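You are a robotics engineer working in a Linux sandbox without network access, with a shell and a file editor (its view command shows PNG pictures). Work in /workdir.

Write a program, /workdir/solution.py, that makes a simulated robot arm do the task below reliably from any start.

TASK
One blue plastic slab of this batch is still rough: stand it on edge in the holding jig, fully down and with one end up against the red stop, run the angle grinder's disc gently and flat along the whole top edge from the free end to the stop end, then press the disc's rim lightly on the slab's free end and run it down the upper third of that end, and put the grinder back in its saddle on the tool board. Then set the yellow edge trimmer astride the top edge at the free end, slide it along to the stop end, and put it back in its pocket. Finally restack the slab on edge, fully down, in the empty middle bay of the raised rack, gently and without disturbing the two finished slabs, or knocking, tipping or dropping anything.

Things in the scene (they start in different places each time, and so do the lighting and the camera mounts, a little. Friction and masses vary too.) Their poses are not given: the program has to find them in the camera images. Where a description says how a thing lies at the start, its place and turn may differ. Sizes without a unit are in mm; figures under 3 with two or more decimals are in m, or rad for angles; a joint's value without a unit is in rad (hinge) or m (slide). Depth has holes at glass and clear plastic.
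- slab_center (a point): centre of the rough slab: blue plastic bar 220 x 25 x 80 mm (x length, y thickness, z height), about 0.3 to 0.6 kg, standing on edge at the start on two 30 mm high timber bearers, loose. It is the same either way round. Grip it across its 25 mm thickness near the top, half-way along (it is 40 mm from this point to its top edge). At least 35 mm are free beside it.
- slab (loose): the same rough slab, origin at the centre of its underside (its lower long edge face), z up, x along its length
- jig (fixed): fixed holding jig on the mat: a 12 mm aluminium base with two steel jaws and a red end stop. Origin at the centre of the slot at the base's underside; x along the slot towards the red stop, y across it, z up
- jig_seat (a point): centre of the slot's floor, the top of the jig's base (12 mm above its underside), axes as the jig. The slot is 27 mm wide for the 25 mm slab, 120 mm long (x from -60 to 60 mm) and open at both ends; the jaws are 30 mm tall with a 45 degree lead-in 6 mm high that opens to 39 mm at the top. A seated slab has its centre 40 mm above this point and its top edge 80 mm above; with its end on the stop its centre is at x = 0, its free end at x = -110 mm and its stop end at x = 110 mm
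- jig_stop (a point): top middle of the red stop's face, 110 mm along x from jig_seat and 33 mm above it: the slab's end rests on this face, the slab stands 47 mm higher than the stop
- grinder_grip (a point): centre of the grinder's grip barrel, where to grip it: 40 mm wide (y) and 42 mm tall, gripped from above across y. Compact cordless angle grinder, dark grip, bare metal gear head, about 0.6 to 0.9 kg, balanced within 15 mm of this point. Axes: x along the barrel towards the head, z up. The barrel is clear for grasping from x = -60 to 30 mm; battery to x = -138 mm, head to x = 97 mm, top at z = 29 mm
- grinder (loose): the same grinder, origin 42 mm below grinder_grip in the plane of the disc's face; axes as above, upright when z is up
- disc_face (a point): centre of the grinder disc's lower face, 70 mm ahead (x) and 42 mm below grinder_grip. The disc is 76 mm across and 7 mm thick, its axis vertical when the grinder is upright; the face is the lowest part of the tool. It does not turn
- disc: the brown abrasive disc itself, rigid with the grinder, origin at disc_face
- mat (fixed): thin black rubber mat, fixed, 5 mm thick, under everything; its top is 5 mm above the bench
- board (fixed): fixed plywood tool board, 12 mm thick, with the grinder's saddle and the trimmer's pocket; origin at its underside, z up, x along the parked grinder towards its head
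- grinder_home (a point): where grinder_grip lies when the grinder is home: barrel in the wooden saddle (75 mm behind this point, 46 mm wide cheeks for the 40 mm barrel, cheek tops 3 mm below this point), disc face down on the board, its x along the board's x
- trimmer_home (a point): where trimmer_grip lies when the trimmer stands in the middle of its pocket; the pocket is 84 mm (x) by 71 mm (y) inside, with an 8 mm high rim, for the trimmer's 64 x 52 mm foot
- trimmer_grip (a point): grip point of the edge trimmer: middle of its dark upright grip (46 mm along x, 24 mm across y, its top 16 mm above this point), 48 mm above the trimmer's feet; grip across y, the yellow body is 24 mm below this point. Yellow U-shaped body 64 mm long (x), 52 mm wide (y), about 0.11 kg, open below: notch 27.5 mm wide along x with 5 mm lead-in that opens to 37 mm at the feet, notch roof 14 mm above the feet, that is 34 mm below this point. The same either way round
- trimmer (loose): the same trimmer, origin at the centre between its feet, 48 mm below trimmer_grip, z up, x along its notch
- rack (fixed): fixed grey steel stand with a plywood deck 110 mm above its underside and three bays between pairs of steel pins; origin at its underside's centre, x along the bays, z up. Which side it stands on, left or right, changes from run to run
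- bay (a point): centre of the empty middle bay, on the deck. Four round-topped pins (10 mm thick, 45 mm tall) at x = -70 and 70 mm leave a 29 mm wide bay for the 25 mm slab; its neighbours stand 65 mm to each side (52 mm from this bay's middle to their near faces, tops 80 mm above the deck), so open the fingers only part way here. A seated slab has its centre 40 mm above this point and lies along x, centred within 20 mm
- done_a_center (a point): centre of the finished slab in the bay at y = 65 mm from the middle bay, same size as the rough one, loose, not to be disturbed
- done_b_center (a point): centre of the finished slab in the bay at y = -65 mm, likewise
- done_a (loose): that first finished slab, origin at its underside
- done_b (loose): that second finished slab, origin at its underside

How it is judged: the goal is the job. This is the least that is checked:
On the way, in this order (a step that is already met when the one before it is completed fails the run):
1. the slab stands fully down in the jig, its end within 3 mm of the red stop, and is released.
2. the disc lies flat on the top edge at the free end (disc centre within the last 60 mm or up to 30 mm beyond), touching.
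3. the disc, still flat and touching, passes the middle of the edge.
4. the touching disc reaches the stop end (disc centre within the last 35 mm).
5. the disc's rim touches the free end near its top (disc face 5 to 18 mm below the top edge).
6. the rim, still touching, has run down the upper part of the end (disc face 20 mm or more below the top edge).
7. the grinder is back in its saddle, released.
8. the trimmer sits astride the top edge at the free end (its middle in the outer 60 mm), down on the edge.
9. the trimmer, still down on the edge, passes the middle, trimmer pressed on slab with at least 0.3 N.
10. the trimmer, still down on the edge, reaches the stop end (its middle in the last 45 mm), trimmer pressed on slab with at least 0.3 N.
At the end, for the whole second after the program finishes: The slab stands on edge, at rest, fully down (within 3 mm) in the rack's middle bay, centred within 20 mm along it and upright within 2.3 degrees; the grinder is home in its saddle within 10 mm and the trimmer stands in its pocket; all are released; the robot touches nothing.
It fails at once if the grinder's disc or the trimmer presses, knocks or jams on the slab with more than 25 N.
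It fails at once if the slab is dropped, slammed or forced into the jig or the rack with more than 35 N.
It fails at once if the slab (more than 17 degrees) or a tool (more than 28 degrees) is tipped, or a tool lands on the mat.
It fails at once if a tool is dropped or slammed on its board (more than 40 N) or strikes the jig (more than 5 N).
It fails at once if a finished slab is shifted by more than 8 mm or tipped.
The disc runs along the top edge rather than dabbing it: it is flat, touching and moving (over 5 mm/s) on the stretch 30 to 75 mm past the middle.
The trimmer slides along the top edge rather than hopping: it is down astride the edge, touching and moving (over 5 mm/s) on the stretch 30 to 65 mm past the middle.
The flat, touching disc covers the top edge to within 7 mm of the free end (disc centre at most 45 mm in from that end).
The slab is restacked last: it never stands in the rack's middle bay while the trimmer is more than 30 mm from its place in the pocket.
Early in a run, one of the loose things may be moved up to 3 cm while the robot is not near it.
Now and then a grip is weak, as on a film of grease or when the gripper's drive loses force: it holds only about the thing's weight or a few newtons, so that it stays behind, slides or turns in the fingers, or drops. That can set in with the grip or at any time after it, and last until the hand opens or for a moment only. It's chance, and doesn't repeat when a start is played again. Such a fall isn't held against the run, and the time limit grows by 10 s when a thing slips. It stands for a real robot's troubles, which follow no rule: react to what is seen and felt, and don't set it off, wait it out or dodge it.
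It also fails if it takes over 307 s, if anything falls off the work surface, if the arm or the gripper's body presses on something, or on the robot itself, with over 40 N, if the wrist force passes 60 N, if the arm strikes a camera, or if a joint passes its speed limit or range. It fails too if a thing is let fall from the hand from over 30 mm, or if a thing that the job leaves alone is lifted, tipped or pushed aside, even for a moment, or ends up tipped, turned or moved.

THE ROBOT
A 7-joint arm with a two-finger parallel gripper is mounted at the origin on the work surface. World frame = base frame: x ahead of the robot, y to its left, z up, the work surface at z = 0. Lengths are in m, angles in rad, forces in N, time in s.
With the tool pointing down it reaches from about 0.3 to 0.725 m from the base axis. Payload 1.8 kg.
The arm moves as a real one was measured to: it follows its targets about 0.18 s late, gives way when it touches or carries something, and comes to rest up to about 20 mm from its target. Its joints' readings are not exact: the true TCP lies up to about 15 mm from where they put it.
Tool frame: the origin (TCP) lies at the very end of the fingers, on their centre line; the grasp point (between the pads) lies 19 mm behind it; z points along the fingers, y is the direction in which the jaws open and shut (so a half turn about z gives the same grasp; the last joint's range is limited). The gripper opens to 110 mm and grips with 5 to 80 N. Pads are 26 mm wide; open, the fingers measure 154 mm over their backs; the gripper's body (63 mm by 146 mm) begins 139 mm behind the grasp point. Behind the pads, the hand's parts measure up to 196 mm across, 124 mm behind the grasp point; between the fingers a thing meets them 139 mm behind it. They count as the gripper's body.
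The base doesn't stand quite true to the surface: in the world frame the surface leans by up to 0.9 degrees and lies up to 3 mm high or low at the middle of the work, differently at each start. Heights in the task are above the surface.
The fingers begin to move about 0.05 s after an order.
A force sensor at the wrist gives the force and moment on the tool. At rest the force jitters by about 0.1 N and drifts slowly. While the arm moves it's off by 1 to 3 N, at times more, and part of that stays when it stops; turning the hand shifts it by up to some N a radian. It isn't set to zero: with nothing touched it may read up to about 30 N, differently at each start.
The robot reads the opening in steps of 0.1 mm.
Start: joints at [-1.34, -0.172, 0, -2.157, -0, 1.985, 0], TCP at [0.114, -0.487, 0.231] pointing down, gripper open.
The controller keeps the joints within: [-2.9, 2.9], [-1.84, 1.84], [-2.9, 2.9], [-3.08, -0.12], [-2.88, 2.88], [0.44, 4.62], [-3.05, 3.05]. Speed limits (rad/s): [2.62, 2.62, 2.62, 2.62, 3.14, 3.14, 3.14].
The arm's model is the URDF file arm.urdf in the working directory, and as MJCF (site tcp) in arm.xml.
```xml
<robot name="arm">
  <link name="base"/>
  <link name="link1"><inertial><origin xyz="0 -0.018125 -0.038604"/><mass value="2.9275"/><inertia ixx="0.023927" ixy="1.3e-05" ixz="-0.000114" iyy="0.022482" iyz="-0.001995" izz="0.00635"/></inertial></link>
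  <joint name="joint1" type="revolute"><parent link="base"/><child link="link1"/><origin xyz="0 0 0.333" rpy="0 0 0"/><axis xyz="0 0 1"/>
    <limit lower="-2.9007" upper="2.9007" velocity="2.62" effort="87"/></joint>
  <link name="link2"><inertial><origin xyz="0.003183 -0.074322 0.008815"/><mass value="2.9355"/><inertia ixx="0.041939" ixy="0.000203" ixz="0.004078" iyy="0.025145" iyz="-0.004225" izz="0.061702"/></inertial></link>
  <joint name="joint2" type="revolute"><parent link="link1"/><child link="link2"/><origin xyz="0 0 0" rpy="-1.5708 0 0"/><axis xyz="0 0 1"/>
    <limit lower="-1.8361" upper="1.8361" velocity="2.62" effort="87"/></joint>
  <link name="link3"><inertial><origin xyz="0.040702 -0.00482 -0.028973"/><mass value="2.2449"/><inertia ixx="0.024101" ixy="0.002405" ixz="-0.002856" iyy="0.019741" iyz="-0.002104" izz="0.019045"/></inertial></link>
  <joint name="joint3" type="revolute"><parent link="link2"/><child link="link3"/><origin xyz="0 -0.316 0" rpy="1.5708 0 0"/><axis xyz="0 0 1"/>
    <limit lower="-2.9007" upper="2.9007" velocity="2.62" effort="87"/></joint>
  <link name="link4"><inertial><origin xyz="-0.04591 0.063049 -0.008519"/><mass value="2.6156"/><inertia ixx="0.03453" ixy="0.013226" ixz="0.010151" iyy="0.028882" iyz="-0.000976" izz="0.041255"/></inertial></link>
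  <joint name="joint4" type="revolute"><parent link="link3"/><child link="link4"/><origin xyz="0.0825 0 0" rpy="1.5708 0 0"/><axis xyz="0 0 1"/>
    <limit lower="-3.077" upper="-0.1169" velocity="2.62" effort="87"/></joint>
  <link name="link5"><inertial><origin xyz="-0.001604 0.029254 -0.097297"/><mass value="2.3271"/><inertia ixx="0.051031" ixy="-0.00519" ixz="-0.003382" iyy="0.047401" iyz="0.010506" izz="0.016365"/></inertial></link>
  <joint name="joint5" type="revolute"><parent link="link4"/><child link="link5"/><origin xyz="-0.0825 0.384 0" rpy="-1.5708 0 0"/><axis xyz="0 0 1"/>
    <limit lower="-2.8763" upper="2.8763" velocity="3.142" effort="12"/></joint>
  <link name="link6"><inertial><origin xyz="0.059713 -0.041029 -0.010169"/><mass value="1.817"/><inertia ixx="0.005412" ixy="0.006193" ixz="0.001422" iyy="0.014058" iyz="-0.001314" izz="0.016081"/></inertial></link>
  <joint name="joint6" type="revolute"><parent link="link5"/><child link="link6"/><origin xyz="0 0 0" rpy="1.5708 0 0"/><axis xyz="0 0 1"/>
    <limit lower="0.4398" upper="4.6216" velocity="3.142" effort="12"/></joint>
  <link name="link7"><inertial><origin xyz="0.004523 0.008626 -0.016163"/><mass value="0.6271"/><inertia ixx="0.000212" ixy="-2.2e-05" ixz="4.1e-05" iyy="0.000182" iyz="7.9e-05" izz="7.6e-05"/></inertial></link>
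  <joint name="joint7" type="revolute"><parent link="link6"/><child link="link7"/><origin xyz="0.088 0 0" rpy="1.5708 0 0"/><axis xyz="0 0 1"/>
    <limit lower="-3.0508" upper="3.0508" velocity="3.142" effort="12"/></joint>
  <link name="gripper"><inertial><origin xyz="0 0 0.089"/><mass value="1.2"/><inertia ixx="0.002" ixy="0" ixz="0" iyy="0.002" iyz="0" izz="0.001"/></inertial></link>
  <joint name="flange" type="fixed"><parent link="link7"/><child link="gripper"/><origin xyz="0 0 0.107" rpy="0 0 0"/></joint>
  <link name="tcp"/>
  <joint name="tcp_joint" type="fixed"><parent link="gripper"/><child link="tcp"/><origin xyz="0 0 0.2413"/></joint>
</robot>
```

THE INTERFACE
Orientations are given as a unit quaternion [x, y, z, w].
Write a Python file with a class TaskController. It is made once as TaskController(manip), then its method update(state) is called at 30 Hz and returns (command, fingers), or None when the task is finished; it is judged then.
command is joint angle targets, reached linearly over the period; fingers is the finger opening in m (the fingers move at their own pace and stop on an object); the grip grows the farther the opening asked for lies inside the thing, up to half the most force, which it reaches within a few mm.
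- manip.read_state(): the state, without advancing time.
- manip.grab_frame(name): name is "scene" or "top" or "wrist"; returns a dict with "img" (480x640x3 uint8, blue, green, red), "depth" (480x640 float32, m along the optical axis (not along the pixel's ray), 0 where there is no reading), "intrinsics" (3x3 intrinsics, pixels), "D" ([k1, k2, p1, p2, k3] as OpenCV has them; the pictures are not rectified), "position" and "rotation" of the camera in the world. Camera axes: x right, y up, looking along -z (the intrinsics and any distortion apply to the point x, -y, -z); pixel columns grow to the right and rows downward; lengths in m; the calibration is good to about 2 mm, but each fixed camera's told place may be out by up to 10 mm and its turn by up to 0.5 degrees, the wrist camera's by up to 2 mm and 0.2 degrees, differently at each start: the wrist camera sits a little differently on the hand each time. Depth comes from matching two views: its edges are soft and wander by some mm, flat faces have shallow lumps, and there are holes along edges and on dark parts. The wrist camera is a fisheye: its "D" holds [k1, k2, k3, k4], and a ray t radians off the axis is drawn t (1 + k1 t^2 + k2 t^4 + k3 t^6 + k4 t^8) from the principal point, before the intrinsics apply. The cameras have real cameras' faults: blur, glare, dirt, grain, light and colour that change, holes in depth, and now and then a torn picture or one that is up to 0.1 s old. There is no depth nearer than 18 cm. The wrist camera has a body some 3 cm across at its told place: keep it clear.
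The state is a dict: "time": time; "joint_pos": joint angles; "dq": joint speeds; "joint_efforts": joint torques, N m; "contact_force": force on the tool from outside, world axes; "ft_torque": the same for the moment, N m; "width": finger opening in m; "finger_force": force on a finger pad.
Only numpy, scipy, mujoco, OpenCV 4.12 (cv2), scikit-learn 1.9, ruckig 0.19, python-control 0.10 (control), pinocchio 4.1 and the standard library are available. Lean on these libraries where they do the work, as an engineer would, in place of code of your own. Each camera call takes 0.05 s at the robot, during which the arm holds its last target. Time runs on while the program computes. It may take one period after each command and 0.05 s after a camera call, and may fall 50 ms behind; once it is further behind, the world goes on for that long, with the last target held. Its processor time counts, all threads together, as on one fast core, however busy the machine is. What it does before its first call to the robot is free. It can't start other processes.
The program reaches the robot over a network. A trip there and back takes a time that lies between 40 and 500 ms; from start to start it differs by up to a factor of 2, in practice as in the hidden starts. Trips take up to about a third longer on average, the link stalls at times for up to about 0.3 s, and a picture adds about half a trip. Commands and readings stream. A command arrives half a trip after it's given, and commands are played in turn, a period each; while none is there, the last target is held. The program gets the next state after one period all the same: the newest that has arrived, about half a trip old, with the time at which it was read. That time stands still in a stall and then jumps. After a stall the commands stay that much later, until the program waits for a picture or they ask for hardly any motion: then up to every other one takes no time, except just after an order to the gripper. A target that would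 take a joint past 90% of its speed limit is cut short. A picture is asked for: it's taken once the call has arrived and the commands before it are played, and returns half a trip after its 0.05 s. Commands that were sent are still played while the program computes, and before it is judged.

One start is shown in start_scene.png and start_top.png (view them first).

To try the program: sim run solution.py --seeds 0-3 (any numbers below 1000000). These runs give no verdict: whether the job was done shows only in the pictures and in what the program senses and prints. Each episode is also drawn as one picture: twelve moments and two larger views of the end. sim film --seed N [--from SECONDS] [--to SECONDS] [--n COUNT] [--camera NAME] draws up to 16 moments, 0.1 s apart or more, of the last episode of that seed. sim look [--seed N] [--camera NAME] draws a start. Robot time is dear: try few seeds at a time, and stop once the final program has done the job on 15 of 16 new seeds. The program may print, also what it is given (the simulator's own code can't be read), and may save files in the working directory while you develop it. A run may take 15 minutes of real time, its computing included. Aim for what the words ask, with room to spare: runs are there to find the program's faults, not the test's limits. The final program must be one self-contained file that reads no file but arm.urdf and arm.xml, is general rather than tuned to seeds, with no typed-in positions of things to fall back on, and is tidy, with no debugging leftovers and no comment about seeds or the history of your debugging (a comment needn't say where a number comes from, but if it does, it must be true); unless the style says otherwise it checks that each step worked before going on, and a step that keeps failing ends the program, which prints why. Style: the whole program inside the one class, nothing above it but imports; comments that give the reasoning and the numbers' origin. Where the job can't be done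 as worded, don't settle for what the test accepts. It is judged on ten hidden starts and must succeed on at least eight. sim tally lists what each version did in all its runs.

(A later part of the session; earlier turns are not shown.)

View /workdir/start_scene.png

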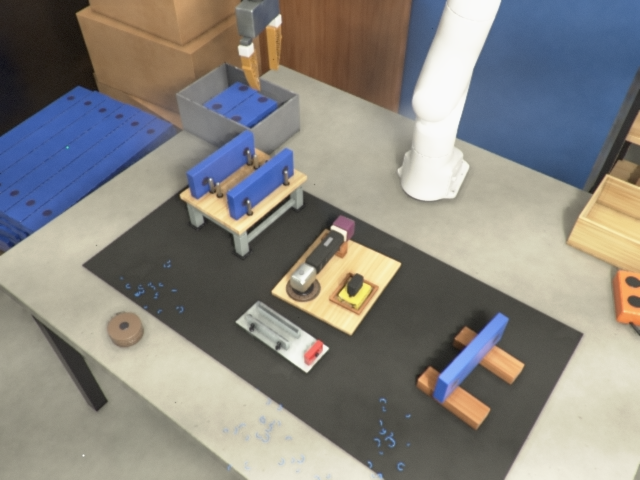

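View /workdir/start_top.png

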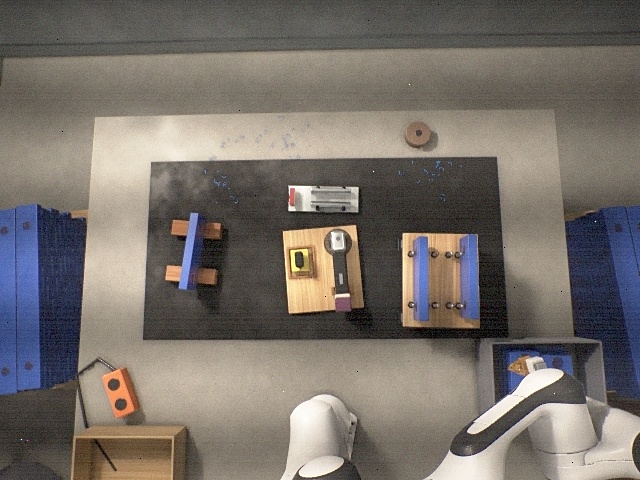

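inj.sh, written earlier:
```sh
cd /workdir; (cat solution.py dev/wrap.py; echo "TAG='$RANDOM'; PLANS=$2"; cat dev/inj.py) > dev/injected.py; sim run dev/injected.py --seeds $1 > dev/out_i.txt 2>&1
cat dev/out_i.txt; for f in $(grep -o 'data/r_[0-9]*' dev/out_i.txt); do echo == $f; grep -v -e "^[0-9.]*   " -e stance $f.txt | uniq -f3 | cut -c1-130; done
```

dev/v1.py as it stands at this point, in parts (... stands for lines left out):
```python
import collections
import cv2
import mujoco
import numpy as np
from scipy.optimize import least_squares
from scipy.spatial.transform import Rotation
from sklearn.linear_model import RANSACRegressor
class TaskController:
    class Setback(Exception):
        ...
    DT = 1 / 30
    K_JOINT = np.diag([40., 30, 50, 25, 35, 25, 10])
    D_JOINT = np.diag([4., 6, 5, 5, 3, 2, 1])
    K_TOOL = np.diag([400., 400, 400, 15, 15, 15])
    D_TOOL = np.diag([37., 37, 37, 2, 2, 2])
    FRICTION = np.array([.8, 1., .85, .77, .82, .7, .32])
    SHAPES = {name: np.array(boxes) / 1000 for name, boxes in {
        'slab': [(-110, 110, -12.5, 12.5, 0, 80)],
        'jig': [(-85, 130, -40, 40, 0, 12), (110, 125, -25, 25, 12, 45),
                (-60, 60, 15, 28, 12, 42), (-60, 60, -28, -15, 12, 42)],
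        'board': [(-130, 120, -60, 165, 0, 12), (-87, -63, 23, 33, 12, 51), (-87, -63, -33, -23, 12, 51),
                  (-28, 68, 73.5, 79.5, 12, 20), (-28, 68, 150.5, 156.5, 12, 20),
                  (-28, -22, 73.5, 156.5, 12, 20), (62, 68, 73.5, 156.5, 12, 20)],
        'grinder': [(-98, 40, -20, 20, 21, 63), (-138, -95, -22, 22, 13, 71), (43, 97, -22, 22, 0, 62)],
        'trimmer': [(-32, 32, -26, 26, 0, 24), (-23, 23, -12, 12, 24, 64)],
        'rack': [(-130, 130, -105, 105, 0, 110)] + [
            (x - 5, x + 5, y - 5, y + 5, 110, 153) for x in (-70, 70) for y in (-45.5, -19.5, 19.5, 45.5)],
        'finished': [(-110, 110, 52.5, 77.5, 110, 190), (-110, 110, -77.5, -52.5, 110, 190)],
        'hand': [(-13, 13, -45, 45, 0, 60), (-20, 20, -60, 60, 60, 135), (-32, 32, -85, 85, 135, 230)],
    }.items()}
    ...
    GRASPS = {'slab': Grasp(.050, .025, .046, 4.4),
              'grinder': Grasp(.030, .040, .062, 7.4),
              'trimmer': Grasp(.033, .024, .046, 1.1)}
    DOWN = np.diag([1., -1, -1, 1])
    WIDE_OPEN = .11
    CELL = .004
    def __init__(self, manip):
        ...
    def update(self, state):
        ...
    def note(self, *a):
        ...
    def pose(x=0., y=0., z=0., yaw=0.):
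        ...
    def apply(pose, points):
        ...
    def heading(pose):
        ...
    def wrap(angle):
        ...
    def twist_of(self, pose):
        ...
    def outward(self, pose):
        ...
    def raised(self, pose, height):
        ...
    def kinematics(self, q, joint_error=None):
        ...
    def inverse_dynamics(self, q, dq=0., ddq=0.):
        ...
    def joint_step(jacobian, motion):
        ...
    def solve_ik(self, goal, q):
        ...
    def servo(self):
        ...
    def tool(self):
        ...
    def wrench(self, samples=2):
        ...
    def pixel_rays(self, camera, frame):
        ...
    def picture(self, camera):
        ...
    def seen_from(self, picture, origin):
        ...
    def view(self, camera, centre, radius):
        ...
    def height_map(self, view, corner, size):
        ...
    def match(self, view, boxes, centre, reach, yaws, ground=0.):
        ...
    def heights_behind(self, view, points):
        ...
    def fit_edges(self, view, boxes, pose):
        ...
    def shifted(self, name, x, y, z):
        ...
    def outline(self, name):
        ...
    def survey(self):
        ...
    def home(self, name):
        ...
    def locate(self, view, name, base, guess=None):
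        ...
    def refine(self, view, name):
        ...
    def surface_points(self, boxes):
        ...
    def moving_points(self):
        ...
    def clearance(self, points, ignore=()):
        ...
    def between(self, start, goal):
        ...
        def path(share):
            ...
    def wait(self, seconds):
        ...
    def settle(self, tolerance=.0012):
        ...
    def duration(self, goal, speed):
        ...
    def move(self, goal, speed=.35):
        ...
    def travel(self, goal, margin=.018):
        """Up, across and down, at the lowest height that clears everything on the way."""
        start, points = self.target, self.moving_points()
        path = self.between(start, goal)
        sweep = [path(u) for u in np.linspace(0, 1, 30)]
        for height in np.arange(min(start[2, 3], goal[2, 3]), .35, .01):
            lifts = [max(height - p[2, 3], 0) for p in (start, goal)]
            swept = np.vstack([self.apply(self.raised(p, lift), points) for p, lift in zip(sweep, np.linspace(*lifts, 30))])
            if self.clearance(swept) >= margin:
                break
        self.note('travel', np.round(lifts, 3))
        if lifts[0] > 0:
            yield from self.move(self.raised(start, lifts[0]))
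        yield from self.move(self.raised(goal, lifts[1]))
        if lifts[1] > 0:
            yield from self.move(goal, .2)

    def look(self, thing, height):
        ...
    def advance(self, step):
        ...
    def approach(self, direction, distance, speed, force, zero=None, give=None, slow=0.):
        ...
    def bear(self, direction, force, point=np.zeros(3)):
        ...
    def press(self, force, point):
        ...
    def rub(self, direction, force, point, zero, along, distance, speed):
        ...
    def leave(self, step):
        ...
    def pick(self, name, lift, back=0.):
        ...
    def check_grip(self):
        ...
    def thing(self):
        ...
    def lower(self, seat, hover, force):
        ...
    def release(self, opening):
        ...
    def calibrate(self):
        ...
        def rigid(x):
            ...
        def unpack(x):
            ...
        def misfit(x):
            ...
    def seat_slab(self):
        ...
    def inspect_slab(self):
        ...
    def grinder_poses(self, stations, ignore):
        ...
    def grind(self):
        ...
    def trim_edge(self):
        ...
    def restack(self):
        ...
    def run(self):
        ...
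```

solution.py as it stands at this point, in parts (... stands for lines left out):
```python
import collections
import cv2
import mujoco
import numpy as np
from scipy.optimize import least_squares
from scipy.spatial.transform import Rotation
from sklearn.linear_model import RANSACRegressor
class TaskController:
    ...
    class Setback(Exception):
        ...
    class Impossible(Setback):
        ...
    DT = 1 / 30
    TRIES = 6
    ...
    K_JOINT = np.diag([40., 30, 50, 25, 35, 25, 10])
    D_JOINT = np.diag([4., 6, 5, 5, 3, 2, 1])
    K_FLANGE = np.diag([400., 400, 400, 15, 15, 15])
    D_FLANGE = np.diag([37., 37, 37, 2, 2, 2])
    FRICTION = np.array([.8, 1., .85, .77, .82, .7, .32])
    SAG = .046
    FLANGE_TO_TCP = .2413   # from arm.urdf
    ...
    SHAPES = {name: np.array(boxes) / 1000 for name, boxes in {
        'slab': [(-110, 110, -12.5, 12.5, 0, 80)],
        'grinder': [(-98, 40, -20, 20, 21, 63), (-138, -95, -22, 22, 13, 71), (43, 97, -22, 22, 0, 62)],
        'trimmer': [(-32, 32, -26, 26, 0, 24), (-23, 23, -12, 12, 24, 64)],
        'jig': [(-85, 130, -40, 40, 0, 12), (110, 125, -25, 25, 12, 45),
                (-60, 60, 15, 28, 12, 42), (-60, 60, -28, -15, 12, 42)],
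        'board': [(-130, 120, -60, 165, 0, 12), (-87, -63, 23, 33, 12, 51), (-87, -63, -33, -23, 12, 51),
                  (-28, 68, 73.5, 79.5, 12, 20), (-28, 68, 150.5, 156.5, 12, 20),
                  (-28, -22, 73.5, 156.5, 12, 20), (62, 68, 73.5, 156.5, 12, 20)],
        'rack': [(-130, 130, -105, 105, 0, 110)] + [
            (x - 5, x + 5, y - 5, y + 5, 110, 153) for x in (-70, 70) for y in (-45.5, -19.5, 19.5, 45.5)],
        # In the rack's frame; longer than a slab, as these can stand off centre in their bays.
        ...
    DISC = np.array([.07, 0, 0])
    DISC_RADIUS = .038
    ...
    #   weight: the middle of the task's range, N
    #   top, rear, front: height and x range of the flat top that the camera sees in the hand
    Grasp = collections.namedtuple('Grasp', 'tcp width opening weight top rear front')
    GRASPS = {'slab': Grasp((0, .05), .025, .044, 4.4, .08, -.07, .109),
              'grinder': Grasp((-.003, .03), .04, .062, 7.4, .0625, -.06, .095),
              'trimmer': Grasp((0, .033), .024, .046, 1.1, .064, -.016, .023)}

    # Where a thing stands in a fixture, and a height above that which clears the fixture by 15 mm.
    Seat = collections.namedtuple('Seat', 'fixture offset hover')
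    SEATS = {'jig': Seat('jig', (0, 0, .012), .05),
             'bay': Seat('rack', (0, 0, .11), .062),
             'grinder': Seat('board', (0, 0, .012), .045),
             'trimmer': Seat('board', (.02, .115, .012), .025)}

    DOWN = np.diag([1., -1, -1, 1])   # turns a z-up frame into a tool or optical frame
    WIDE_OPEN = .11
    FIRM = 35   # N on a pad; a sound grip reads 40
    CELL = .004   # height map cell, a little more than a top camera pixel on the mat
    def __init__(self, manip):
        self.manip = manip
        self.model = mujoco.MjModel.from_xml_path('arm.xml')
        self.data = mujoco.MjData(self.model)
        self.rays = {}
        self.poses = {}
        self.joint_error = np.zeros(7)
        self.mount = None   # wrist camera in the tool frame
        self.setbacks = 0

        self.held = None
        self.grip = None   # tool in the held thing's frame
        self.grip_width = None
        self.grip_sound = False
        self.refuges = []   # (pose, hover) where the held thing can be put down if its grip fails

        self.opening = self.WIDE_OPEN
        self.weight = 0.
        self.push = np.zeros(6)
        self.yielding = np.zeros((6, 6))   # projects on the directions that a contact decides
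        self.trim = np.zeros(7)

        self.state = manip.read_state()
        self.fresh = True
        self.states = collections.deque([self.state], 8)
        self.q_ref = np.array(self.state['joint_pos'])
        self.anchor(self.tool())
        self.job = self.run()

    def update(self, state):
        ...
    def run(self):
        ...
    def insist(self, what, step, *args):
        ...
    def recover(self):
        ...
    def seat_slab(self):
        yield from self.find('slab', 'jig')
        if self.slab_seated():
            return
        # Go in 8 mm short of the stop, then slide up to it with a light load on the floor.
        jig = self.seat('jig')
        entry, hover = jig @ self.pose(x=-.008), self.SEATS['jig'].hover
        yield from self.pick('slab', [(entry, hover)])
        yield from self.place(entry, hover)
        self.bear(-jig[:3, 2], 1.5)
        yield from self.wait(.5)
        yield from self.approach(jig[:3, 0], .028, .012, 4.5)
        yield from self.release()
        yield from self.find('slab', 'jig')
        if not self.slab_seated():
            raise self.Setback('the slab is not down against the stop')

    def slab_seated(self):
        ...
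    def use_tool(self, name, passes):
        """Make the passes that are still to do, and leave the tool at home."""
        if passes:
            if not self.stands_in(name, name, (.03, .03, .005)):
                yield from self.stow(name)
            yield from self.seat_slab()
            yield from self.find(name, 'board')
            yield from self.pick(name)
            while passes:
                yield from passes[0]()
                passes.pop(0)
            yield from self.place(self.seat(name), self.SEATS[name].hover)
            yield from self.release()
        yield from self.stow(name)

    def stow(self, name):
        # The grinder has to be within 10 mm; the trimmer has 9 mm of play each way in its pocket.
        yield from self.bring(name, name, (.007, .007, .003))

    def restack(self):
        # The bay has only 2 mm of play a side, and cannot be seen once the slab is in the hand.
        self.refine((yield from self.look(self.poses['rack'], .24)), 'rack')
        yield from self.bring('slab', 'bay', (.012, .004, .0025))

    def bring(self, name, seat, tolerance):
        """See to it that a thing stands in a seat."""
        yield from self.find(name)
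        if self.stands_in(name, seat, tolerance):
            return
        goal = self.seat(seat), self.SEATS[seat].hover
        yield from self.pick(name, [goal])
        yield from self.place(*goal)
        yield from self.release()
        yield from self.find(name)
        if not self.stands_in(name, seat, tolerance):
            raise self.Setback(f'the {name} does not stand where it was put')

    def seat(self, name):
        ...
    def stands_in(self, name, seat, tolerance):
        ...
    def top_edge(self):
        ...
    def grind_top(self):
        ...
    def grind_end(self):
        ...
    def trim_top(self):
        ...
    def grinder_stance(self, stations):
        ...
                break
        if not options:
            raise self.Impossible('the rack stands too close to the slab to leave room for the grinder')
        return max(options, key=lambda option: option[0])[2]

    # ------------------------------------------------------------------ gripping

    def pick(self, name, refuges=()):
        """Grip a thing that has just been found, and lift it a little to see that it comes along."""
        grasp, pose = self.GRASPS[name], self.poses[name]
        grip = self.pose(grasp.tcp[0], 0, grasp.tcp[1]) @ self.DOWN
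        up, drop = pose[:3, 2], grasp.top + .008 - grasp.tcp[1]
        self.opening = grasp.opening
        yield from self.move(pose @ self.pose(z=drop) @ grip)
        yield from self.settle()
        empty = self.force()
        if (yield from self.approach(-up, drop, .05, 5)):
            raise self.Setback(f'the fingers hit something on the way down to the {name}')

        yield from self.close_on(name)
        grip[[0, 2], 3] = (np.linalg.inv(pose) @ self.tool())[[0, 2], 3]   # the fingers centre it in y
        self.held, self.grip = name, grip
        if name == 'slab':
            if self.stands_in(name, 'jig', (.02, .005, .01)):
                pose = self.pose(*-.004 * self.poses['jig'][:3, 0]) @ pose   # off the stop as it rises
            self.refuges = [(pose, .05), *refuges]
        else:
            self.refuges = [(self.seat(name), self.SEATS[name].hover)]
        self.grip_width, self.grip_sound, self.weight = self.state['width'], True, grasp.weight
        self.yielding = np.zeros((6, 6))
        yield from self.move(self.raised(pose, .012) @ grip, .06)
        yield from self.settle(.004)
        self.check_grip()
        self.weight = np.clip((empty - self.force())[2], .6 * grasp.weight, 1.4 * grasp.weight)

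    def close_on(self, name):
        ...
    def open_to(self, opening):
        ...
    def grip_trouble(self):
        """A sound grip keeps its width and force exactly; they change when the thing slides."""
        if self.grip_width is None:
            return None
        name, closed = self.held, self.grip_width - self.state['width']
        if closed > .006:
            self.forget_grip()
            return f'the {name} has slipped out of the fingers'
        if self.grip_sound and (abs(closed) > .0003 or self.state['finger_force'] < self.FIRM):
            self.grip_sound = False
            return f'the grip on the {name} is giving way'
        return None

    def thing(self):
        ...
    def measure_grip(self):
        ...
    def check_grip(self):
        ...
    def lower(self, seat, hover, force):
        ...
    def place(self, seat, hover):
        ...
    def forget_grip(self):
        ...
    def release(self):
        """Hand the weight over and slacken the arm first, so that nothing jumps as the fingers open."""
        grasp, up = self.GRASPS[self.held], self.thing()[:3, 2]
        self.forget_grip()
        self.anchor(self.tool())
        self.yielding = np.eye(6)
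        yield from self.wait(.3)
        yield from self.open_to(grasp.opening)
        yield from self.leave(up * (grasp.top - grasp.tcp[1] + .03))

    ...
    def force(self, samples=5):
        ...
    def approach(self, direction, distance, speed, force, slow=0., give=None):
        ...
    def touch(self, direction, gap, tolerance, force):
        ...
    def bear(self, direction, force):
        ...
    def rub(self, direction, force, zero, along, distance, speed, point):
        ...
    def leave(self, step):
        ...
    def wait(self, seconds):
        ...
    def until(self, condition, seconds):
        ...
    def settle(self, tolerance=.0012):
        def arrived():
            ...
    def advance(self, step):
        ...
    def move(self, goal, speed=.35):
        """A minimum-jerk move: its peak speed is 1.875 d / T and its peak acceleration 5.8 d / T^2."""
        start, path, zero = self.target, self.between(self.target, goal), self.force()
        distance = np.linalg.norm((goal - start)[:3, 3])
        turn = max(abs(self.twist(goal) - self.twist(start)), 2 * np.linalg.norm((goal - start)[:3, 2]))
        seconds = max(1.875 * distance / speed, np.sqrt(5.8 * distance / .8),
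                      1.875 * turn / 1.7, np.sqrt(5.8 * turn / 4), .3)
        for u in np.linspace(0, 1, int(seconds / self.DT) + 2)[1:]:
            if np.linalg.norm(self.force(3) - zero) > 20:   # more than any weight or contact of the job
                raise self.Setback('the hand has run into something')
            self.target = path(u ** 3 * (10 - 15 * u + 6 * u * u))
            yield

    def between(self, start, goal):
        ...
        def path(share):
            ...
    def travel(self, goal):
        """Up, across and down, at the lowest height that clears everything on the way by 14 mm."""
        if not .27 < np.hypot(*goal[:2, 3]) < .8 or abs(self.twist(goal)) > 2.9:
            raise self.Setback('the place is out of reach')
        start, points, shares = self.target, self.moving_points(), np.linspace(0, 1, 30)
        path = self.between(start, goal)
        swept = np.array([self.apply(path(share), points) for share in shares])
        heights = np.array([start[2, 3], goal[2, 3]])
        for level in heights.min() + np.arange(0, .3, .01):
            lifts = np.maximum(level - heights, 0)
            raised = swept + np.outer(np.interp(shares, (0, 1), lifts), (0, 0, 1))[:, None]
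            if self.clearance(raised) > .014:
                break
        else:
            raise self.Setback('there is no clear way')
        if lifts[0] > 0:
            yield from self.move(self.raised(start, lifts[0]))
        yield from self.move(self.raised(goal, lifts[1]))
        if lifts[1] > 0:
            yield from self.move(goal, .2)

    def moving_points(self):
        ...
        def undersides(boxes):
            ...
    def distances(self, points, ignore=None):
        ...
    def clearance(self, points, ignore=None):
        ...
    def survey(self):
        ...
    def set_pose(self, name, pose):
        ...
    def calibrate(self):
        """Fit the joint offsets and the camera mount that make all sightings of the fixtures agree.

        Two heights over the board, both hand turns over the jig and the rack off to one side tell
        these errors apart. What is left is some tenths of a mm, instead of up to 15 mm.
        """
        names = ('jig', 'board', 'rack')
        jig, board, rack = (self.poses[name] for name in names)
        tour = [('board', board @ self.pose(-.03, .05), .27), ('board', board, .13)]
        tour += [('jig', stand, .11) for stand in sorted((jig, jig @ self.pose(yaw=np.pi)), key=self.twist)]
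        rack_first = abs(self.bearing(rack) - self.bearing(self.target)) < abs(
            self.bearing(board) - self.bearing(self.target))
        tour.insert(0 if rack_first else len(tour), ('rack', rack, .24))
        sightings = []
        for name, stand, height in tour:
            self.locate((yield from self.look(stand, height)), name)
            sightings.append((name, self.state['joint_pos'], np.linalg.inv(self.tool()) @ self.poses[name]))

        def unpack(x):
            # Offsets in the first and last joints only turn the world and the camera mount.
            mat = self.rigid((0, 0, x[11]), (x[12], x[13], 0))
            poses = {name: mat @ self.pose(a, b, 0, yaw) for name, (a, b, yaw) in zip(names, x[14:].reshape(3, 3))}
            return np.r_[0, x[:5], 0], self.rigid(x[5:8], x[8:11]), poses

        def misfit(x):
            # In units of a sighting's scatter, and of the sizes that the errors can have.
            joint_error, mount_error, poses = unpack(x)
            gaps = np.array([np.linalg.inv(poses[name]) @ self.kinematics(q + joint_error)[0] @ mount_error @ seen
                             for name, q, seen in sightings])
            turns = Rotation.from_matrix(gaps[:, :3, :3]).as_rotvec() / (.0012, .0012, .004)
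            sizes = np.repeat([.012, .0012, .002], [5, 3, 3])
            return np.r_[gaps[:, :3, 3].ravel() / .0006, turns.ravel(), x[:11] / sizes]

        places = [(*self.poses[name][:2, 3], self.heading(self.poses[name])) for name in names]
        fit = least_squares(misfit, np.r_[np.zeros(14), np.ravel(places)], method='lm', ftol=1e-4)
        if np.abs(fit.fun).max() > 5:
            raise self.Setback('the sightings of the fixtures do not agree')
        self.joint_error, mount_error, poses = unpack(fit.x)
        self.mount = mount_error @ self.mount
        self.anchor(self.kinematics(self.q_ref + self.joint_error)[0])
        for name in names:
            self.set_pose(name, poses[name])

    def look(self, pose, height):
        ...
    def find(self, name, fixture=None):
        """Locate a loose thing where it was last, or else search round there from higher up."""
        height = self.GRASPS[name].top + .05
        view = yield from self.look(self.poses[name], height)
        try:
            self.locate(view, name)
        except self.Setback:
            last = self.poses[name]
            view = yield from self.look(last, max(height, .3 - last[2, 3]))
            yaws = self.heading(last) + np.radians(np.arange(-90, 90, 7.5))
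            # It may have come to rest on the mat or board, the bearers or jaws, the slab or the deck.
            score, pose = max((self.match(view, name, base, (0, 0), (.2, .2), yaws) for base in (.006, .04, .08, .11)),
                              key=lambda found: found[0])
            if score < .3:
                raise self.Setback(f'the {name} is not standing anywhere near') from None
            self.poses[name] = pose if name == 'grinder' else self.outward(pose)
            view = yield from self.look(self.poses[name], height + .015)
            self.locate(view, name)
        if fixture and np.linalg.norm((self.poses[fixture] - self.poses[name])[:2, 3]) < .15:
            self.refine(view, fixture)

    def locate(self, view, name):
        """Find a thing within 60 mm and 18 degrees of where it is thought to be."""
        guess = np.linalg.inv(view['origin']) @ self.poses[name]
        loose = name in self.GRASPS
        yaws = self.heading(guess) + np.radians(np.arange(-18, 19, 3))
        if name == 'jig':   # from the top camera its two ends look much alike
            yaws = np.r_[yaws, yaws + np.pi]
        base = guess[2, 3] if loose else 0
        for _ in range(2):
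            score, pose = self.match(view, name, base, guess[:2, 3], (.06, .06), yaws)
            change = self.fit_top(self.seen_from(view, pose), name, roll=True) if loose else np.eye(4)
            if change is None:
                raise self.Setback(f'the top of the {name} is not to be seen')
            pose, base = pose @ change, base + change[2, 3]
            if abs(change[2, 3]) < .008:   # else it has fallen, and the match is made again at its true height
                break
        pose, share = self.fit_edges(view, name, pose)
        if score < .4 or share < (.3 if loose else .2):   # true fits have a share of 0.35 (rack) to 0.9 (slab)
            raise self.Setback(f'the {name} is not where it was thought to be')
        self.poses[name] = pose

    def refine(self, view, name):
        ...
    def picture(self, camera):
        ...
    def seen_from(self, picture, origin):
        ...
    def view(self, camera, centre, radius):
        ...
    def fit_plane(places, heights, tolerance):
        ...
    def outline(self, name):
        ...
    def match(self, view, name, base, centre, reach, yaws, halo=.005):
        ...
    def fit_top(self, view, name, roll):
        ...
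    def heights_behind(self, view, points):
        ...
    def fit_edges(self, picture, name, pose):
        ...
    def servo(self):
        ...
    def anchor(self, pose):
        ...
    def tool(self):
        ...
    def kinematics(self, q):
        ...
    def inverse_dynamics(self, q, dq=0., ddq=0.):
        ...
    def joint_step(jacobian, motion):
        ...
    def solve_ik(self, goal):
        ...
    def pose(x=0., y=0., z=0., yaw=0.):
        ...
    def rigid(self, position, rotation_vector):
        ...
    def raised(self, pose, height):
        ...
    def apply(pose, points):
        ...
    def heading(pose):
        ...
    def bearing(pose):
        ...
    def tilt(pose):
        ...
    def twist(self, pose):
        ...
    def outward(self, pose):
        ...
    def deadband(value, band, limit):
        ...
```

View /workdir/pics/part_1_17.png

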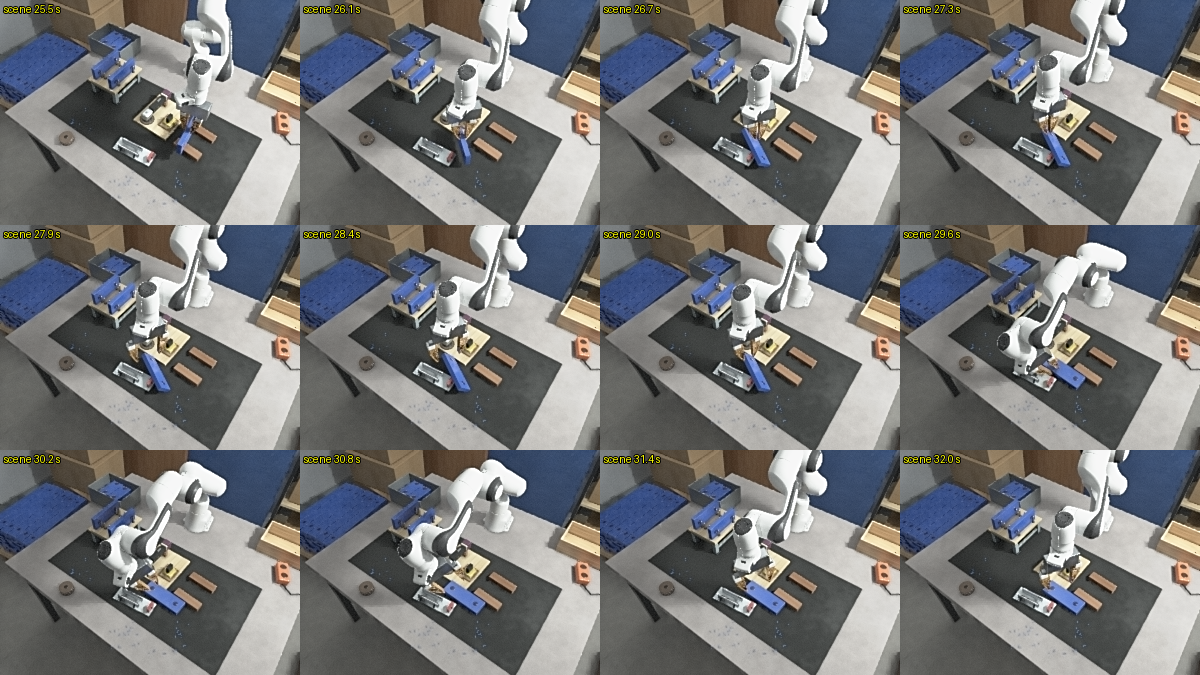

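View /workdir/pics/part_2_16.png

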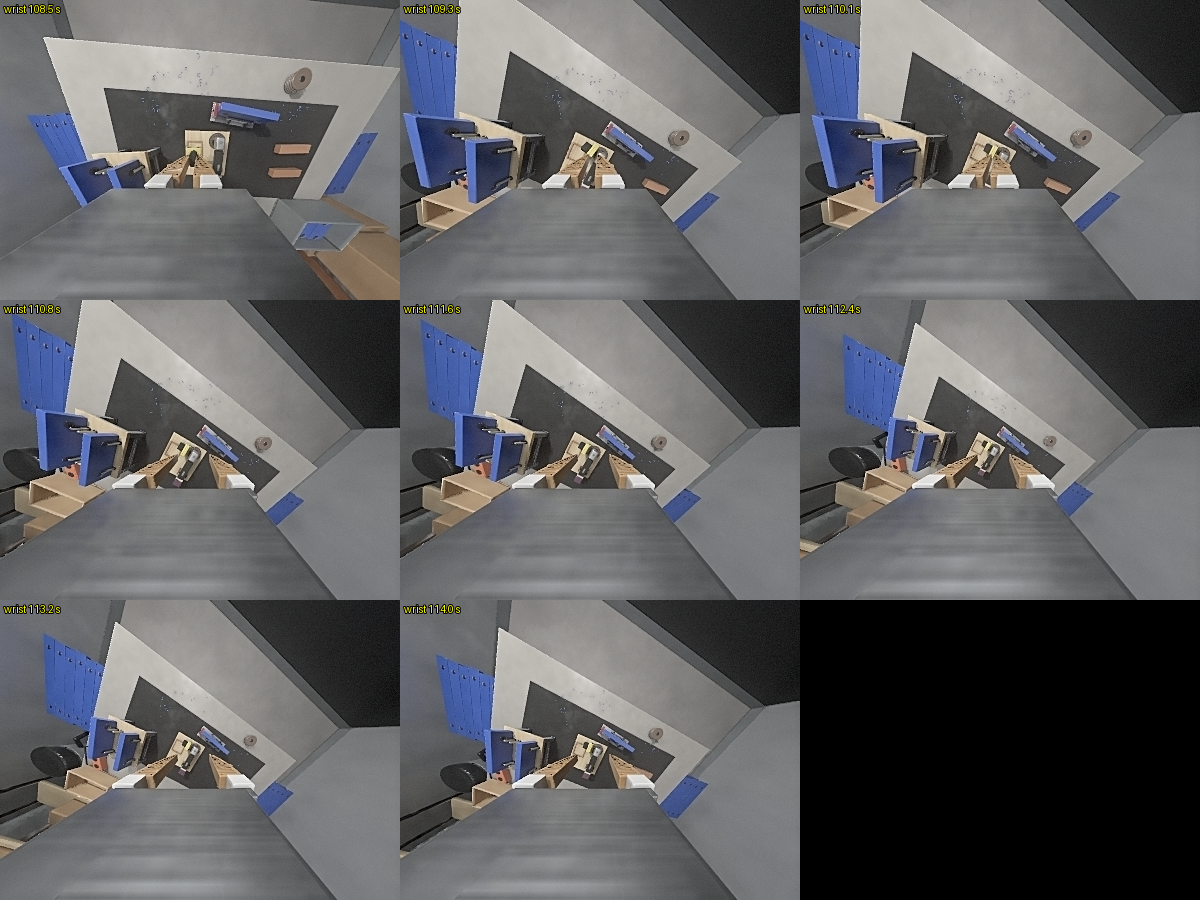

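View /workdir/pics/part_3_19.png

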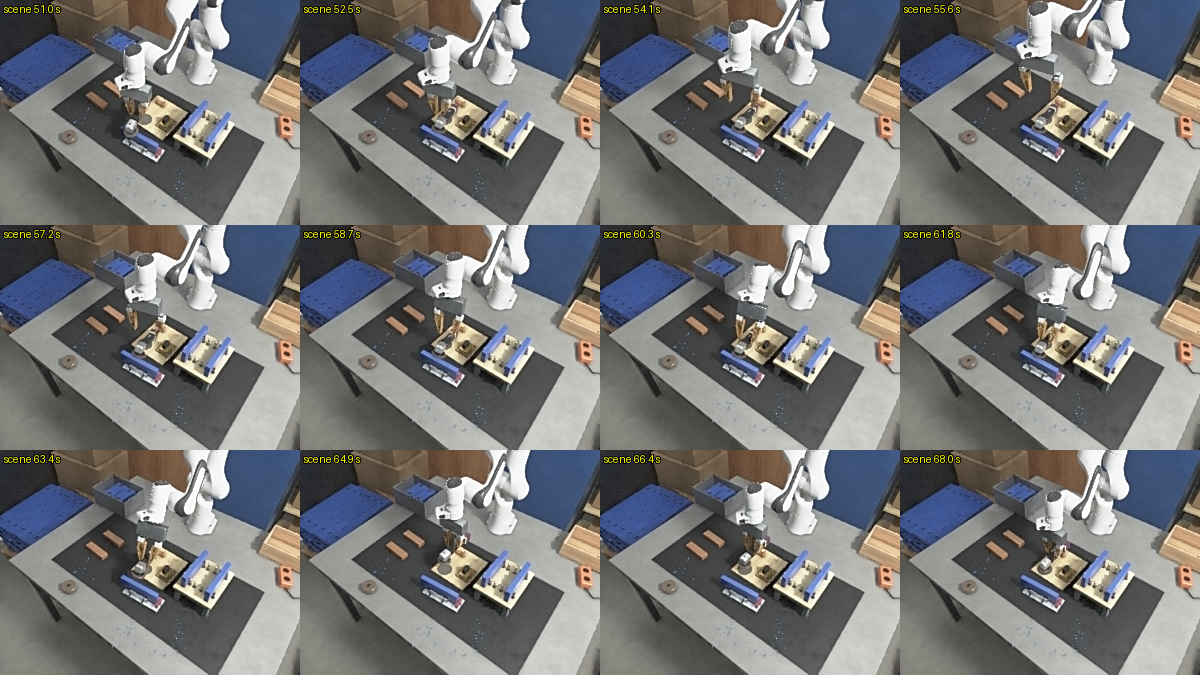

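```bash
cd /workdir; python - <<'E'
exec(open('dev/ed.py').read())
rep("""        self.opening = grasp.opening
        yield from self.move(pose @ self.pose(z=drop) @ grip)
""","""        self.opening = grasp.opening
        leaning = self.tilt(pose) > .05
        if leaning:   # it has fallen against something: lean the hand well above it, and feel the way down
            drop += .04
            yield from self.travel(pose @ self.pose(z=drop) @ grip)
        else:
            yield from self.move(pose @ self.pose(z=drop) @ grip)
""")
rep("self.refuges = [(pose, .05), *refuges]","self.refuges = [goal] if leaning else [goal, (pose, .05)]")
rep("""        else:
            self.refuges = [(self.seat(name), self.SEATS[name].hover)]
""","")
rep("""        if name == 'slab':
            if self.stands_in(name, 'jig', (.02, .005, .01)):
                pose = self.pose(*-.004 * self.poses['jig'][:3, 0]) @ pose   # off the stop as it rises
            self.refuges = [goal] if leaning else [goal, (pose, .05)]
""","""        if name == 'slab' and self.stands_in(name, 'jig', (.02, .005, .01)):
            pose = self.pose(*-.004 * self.poses['jig'][:3, 0]) @ pose   # off the stop as it rises
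        # The slab may also go back where it came from; a tool belongs nowhere but at home.
        self.refuges = [goal, (pose, .05)] if name == 'slab' and not leaning else [goal]
""")
rep('''def pick(self, name, refuges=()):
        """Grip a thing that has just been found, and lift it a little to see that it comes along."""''','''def pick(self, name, goal):
        """Grip a thing that has just been found, and lift it a little to see that it comes along.
        `goal` is the pose that it is to end up in, with the height to let it down from."""''')
rep("""        entry, hover = jig @ self.pose(x=-.008), self.SEATS['jig'].hover
        yield from self.pick('slab', [(entry, hover)])
        yield from self.place(entry, hover)
""","""        goal = jig @ self.pose(x=-.008), self.SEATS['jig'].hover
        yield from self.pick('slab', goal)
        yield from self.place(*goal)
""")
rep("self.pick(name, [goal])","self.pick(name, goal)")
rep("""            yield from self.pick(name)
""","""            home = self.seat(name), self.SEATS[name].hover
            yield from self.pick(name, home)
""")
rep("yield from self.place(self.seat(name), self.SEATS[name].hover)","yield from self.place(*home)")
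rep("""        distance = np.linalg.norm((goal - start)[:3, 3])
        turn = max(abs(self.twist(goal) - self.twist(start)), 2 * np.linalg.norm((goal - start)[:3, 2]))
""","""        # When the hand tilts it is the wrist, 0.35 m behind the fingertips, that has far to go.
        distance = np.linalg.norm(self.apply(goal - start, np.array([(0, 0, 0), (0, 0, -.35)])), axis=1).max()
        turn = abs(self.twist(goal) - self.twist(start))
""")
rep("that clears everything on the way by 14 mm.","that clears everything on the way.")
rep("self.clearance(raised) > .014","self.clearance(raised) > self.margin")
rep("        self.setbacks = 0\n","        self.margin = .035   # clearance on the move; wide until the arm is calibrated\n        self.setbacks = 0\n        self.dropped = False\n")
rep("        self.mount = mount_error @ self.mount\n","        self.mount, self.margin = mount_error @ self.mount, .014\n")
rep("""        tour = [('board', board @ self.pose(-.03, .05), .27), ('board', board, .13)]
        tour += [('jig', stand, .11)""","""        # All of it stays well above the rough slab's 110 mm, as that may get moved meanwhile.
        tour = [('board', board @ self.pose(-.03, .05), .28), ('board', board, .14)]
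        tour += [('jig', stand, .14)""")
rep("""        for name, stand, height in tour:
            self.locate((yield from self.look(stand, height)), name)
""","""        for name, stand, height in tour:
            self.locate((yield from self.look(self.poses[name] @ stand, height)), name)
""")
rep("[('board', board @ self.pose(-.03, .05), .28), ('board', board, .14)]","[('board', self.pose(-.03, .05), .28), ('board', self.pose(), .14)]")
between("        tour += [('jig', stand, .14)","        sightings = []","""        turns = sorted((self.pose(), self.pose(yaw=np.pi)), key=lambda turn: self.twist(jig @ turn))
        tour += [('jig', turn, .14) for turn in turns]
        rack_first = self.bearing(rack) * self.bearing(self.target) > 0   # it is on the hand's side
        tour.insert(0 if rack_first else len(tour), ('rack', self.pose(), .25))
""")
rep("jig, board, rack = (self.poses[name] for name in names)","jig, rack = self.poses['jig'], self.poses['rack']")
rep("""            self.forget_grip()
            return f'the {name} has slipped""","""            self.forget_grip()
            self.dropped = True
            return f'the {name} has slipped""")
rep("""    def restack(self):
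""","""    def restack(self):
        if self.dropped:   # the fall may have shifted a tool that was already put away
            yield from self.stow('grinder')
            yield from self.stow('trimmer')
            self.dropped = False
""")
rep("""            view = yield from self.look(self.poses[name], height + .015)
            self.locate(view, name)
""","""            view = yield from self.look(self.poses[name], height + .015)
            self.locate(view, name)
""")
rep("""raise self.Setback(f'the top of the {name} is not to be seen')""","""raise self.Setback(f'the {name} is gone or has fallen over')""")
rep("""            raise self.Setback(f'the {name} is not where it was thought to be')""","""            raise self.Setback(f'the {name} is not standing where it was thought to be')""")
rep("and a height above that which clears the fixture by 15 mm.","and a height above that at which it is clear of the fixture.")
rep("""            turns = Rotation.from_matrix(gaps[:, :3, :3]).as_rotvec() / (.0012, .0012, .004)""","""            angles = Rotation.from_matrix(gaps[:, :3, :3]).as_rotvec() / (.0012, .0012, .004)""")
rep("turns.ravel()","angles.ravel()")
save()
E
sed -i 's/            s.mark("x")//' dev/inj.py
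bash dev/inj.sh 17,134,146,20 "[[('slab',1.7,'drop',0)],[('slab',1.4,'drop',0)],[('slab',2.0,'drop',0)],[('slab',1.0,'drop',0)]]" | grep -v -e 'stands slab jig True' -e finger -e rub -e lower
```

```text
seed 17: ran (136.7 s, 4.33 s of it while the program computed)
  peaks (forces smoothed over 0.04 s; joint_speed as a share of its limit): {'wrist_N': 9.81, 'joint_speed': 0.59}
  printed:
    plan [('slab', 2.0, 'drop', 0)]
    data/r_1799219928087
    27 s, seating the slab: the grip on the slab is giving way
    The job is done.
seed 134: ran (126.28 s, 4.48 s of it while the program computed)
  peaks (forces smoothed over 0.04 s; joint_speed as a share of its limit): {'wrist_N': 10.67, 'joint_speed': 0.54}
  printed:
    plan [('slab', 1.4, 'drop', 0)]
    data/r_1799219934517
    30 s, seating the slab: the grip on the slab is giving way
    The job is done.
seed 146: ran (56.38 s, 8.47 s of it while the program computed)
  peaks (forces smoothed over 0.04 s; joint_speed as a share of its limit): {'wrist_N': 7.0, 'joint_speed': 0.54}
  printed:
    plan [('slab', 1.0, 'drop', 0)]
    data/r_1799219934844
    28 s, seating the slab: the grip on the slab is giving way
    34 s, seating the slab: the slab is not standing where it was thought to be
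    41 s, seating the slab: the slab is not standing where it was thought to be
    48 s, seating the slab: the slab is not standing where it was thought to be
    54 s, seating the slab: the slab is not standing where it was thought to be
    Stopped: seating the slab has failed: the slab is not standing where it was thought to be.
seed 20: ran (57.28 s, 8.22 s of it while the program computed)
  peaks (forces smoothed over 0.04 s; joint_speed as a share of its limit): {'wrist_N': 10.4, 'joint_speed': 0.53}
  printed:
    plan [('slab', 1.7, 'drop', 0)]
    data/r_1799219934814
    29 s, seating the slab: the grip on the slab is giving way
    36 s, seating the slab: the slab is not standing where it was thought to be
    42 s, seating the slab: the slab is not standing where it was thought to be
    49 s, seating the slab: the slab is not standing where it was thought to be
    55 s, seating the slab: the slab is not standing where it was thought to be
    Stopped: seating the slab has failed: the slab is not standing where it was thought to be.
seed 17 drawn, picture: /workdir/pics/film_43_17.png
seed 20 drawn, picture: /workdir/pics/film_43_20.png
seed 134 drawn, picture: /workdir/pics/film_43_134.png
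seed 146 drawn, picture: /workdir/pics/film_43_146.png
4 run
== data/r_1799219928087
24.3 picked slab 3.7
26.3 INJECT ('slab', 2.0, 'drop', 0, 'slab', 26.3417)
26.5 RECOVER slab
26.8 MOVED [14.5  0.  32.5] 17.0
27.1 RECOVER None
34.6 picked slab 3.7
53.3 picked grinder 7.3
80.1 stands grinder grinder True [ 0.7 -0.6  0.4] 0.0
90.0 picked trimmer 0.9
110.2 stands trimmer trimmer True [ 0.8 -0.6 -0.1] 0.0
111.8 stands grinder grinder True [ 2.4 -1.3  1. ] 0.0
113.4 stands trimmer trimmer True [ 0.5 -0.6  0. ] 0.0
124.8 picked slab 3.9
135.3 stands slab bay True [ 0.7 -1.4  0.2] 0.0
== data/r_1799219934517
28.1 picked slab 4.7
29.5 INJECT ('slab', 1.4, 'drop', 0, 'slab', 29.5417)
29.7 RECOVER slab
29.9 MOVED [-2.5  0.  46.7] 0.0
30.2 RECOVER None
40.0 picked grinder 8.2
68.2 stands grinder grinder True [ 1.8 -1.   0.4] 0.0
78.2 picked trimmer 1.0
99.6 stands trimmer trimmer True [ 1.  -0.5 -0.3] 0.0
101.1 stands grinder grinder True [ 3.2 -1.1  0.6] 0.0
102.6 stands trimmer trimmer True [ 1.  -0.6 -0.3] 0.0
113.4 picked slab 4.4
124.8 stands slab bay True [ 0.6 -1.1 -0.1] 0.0
== data/r_1799219934844
26.7 picked slab 3.5
27.8 INJECT ('slab', 1.0, 'drop', 0, 'slab', 27.775)
27.9 RECOVER slab
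28.2 MOVED [ 5.7  0.  21. ] 1.3
28.5 RECOVER None
== data/r_1799219934814
27.4 picked slab 3.4
29.2 INJECT ('slab', 1.7, 'drop', 0, 'slab', 29.1833)
29.4 RECOVER slab
29.6 MOVED [ 1.5  0.  45.9] 0.0
29.9 RECOVER None
```

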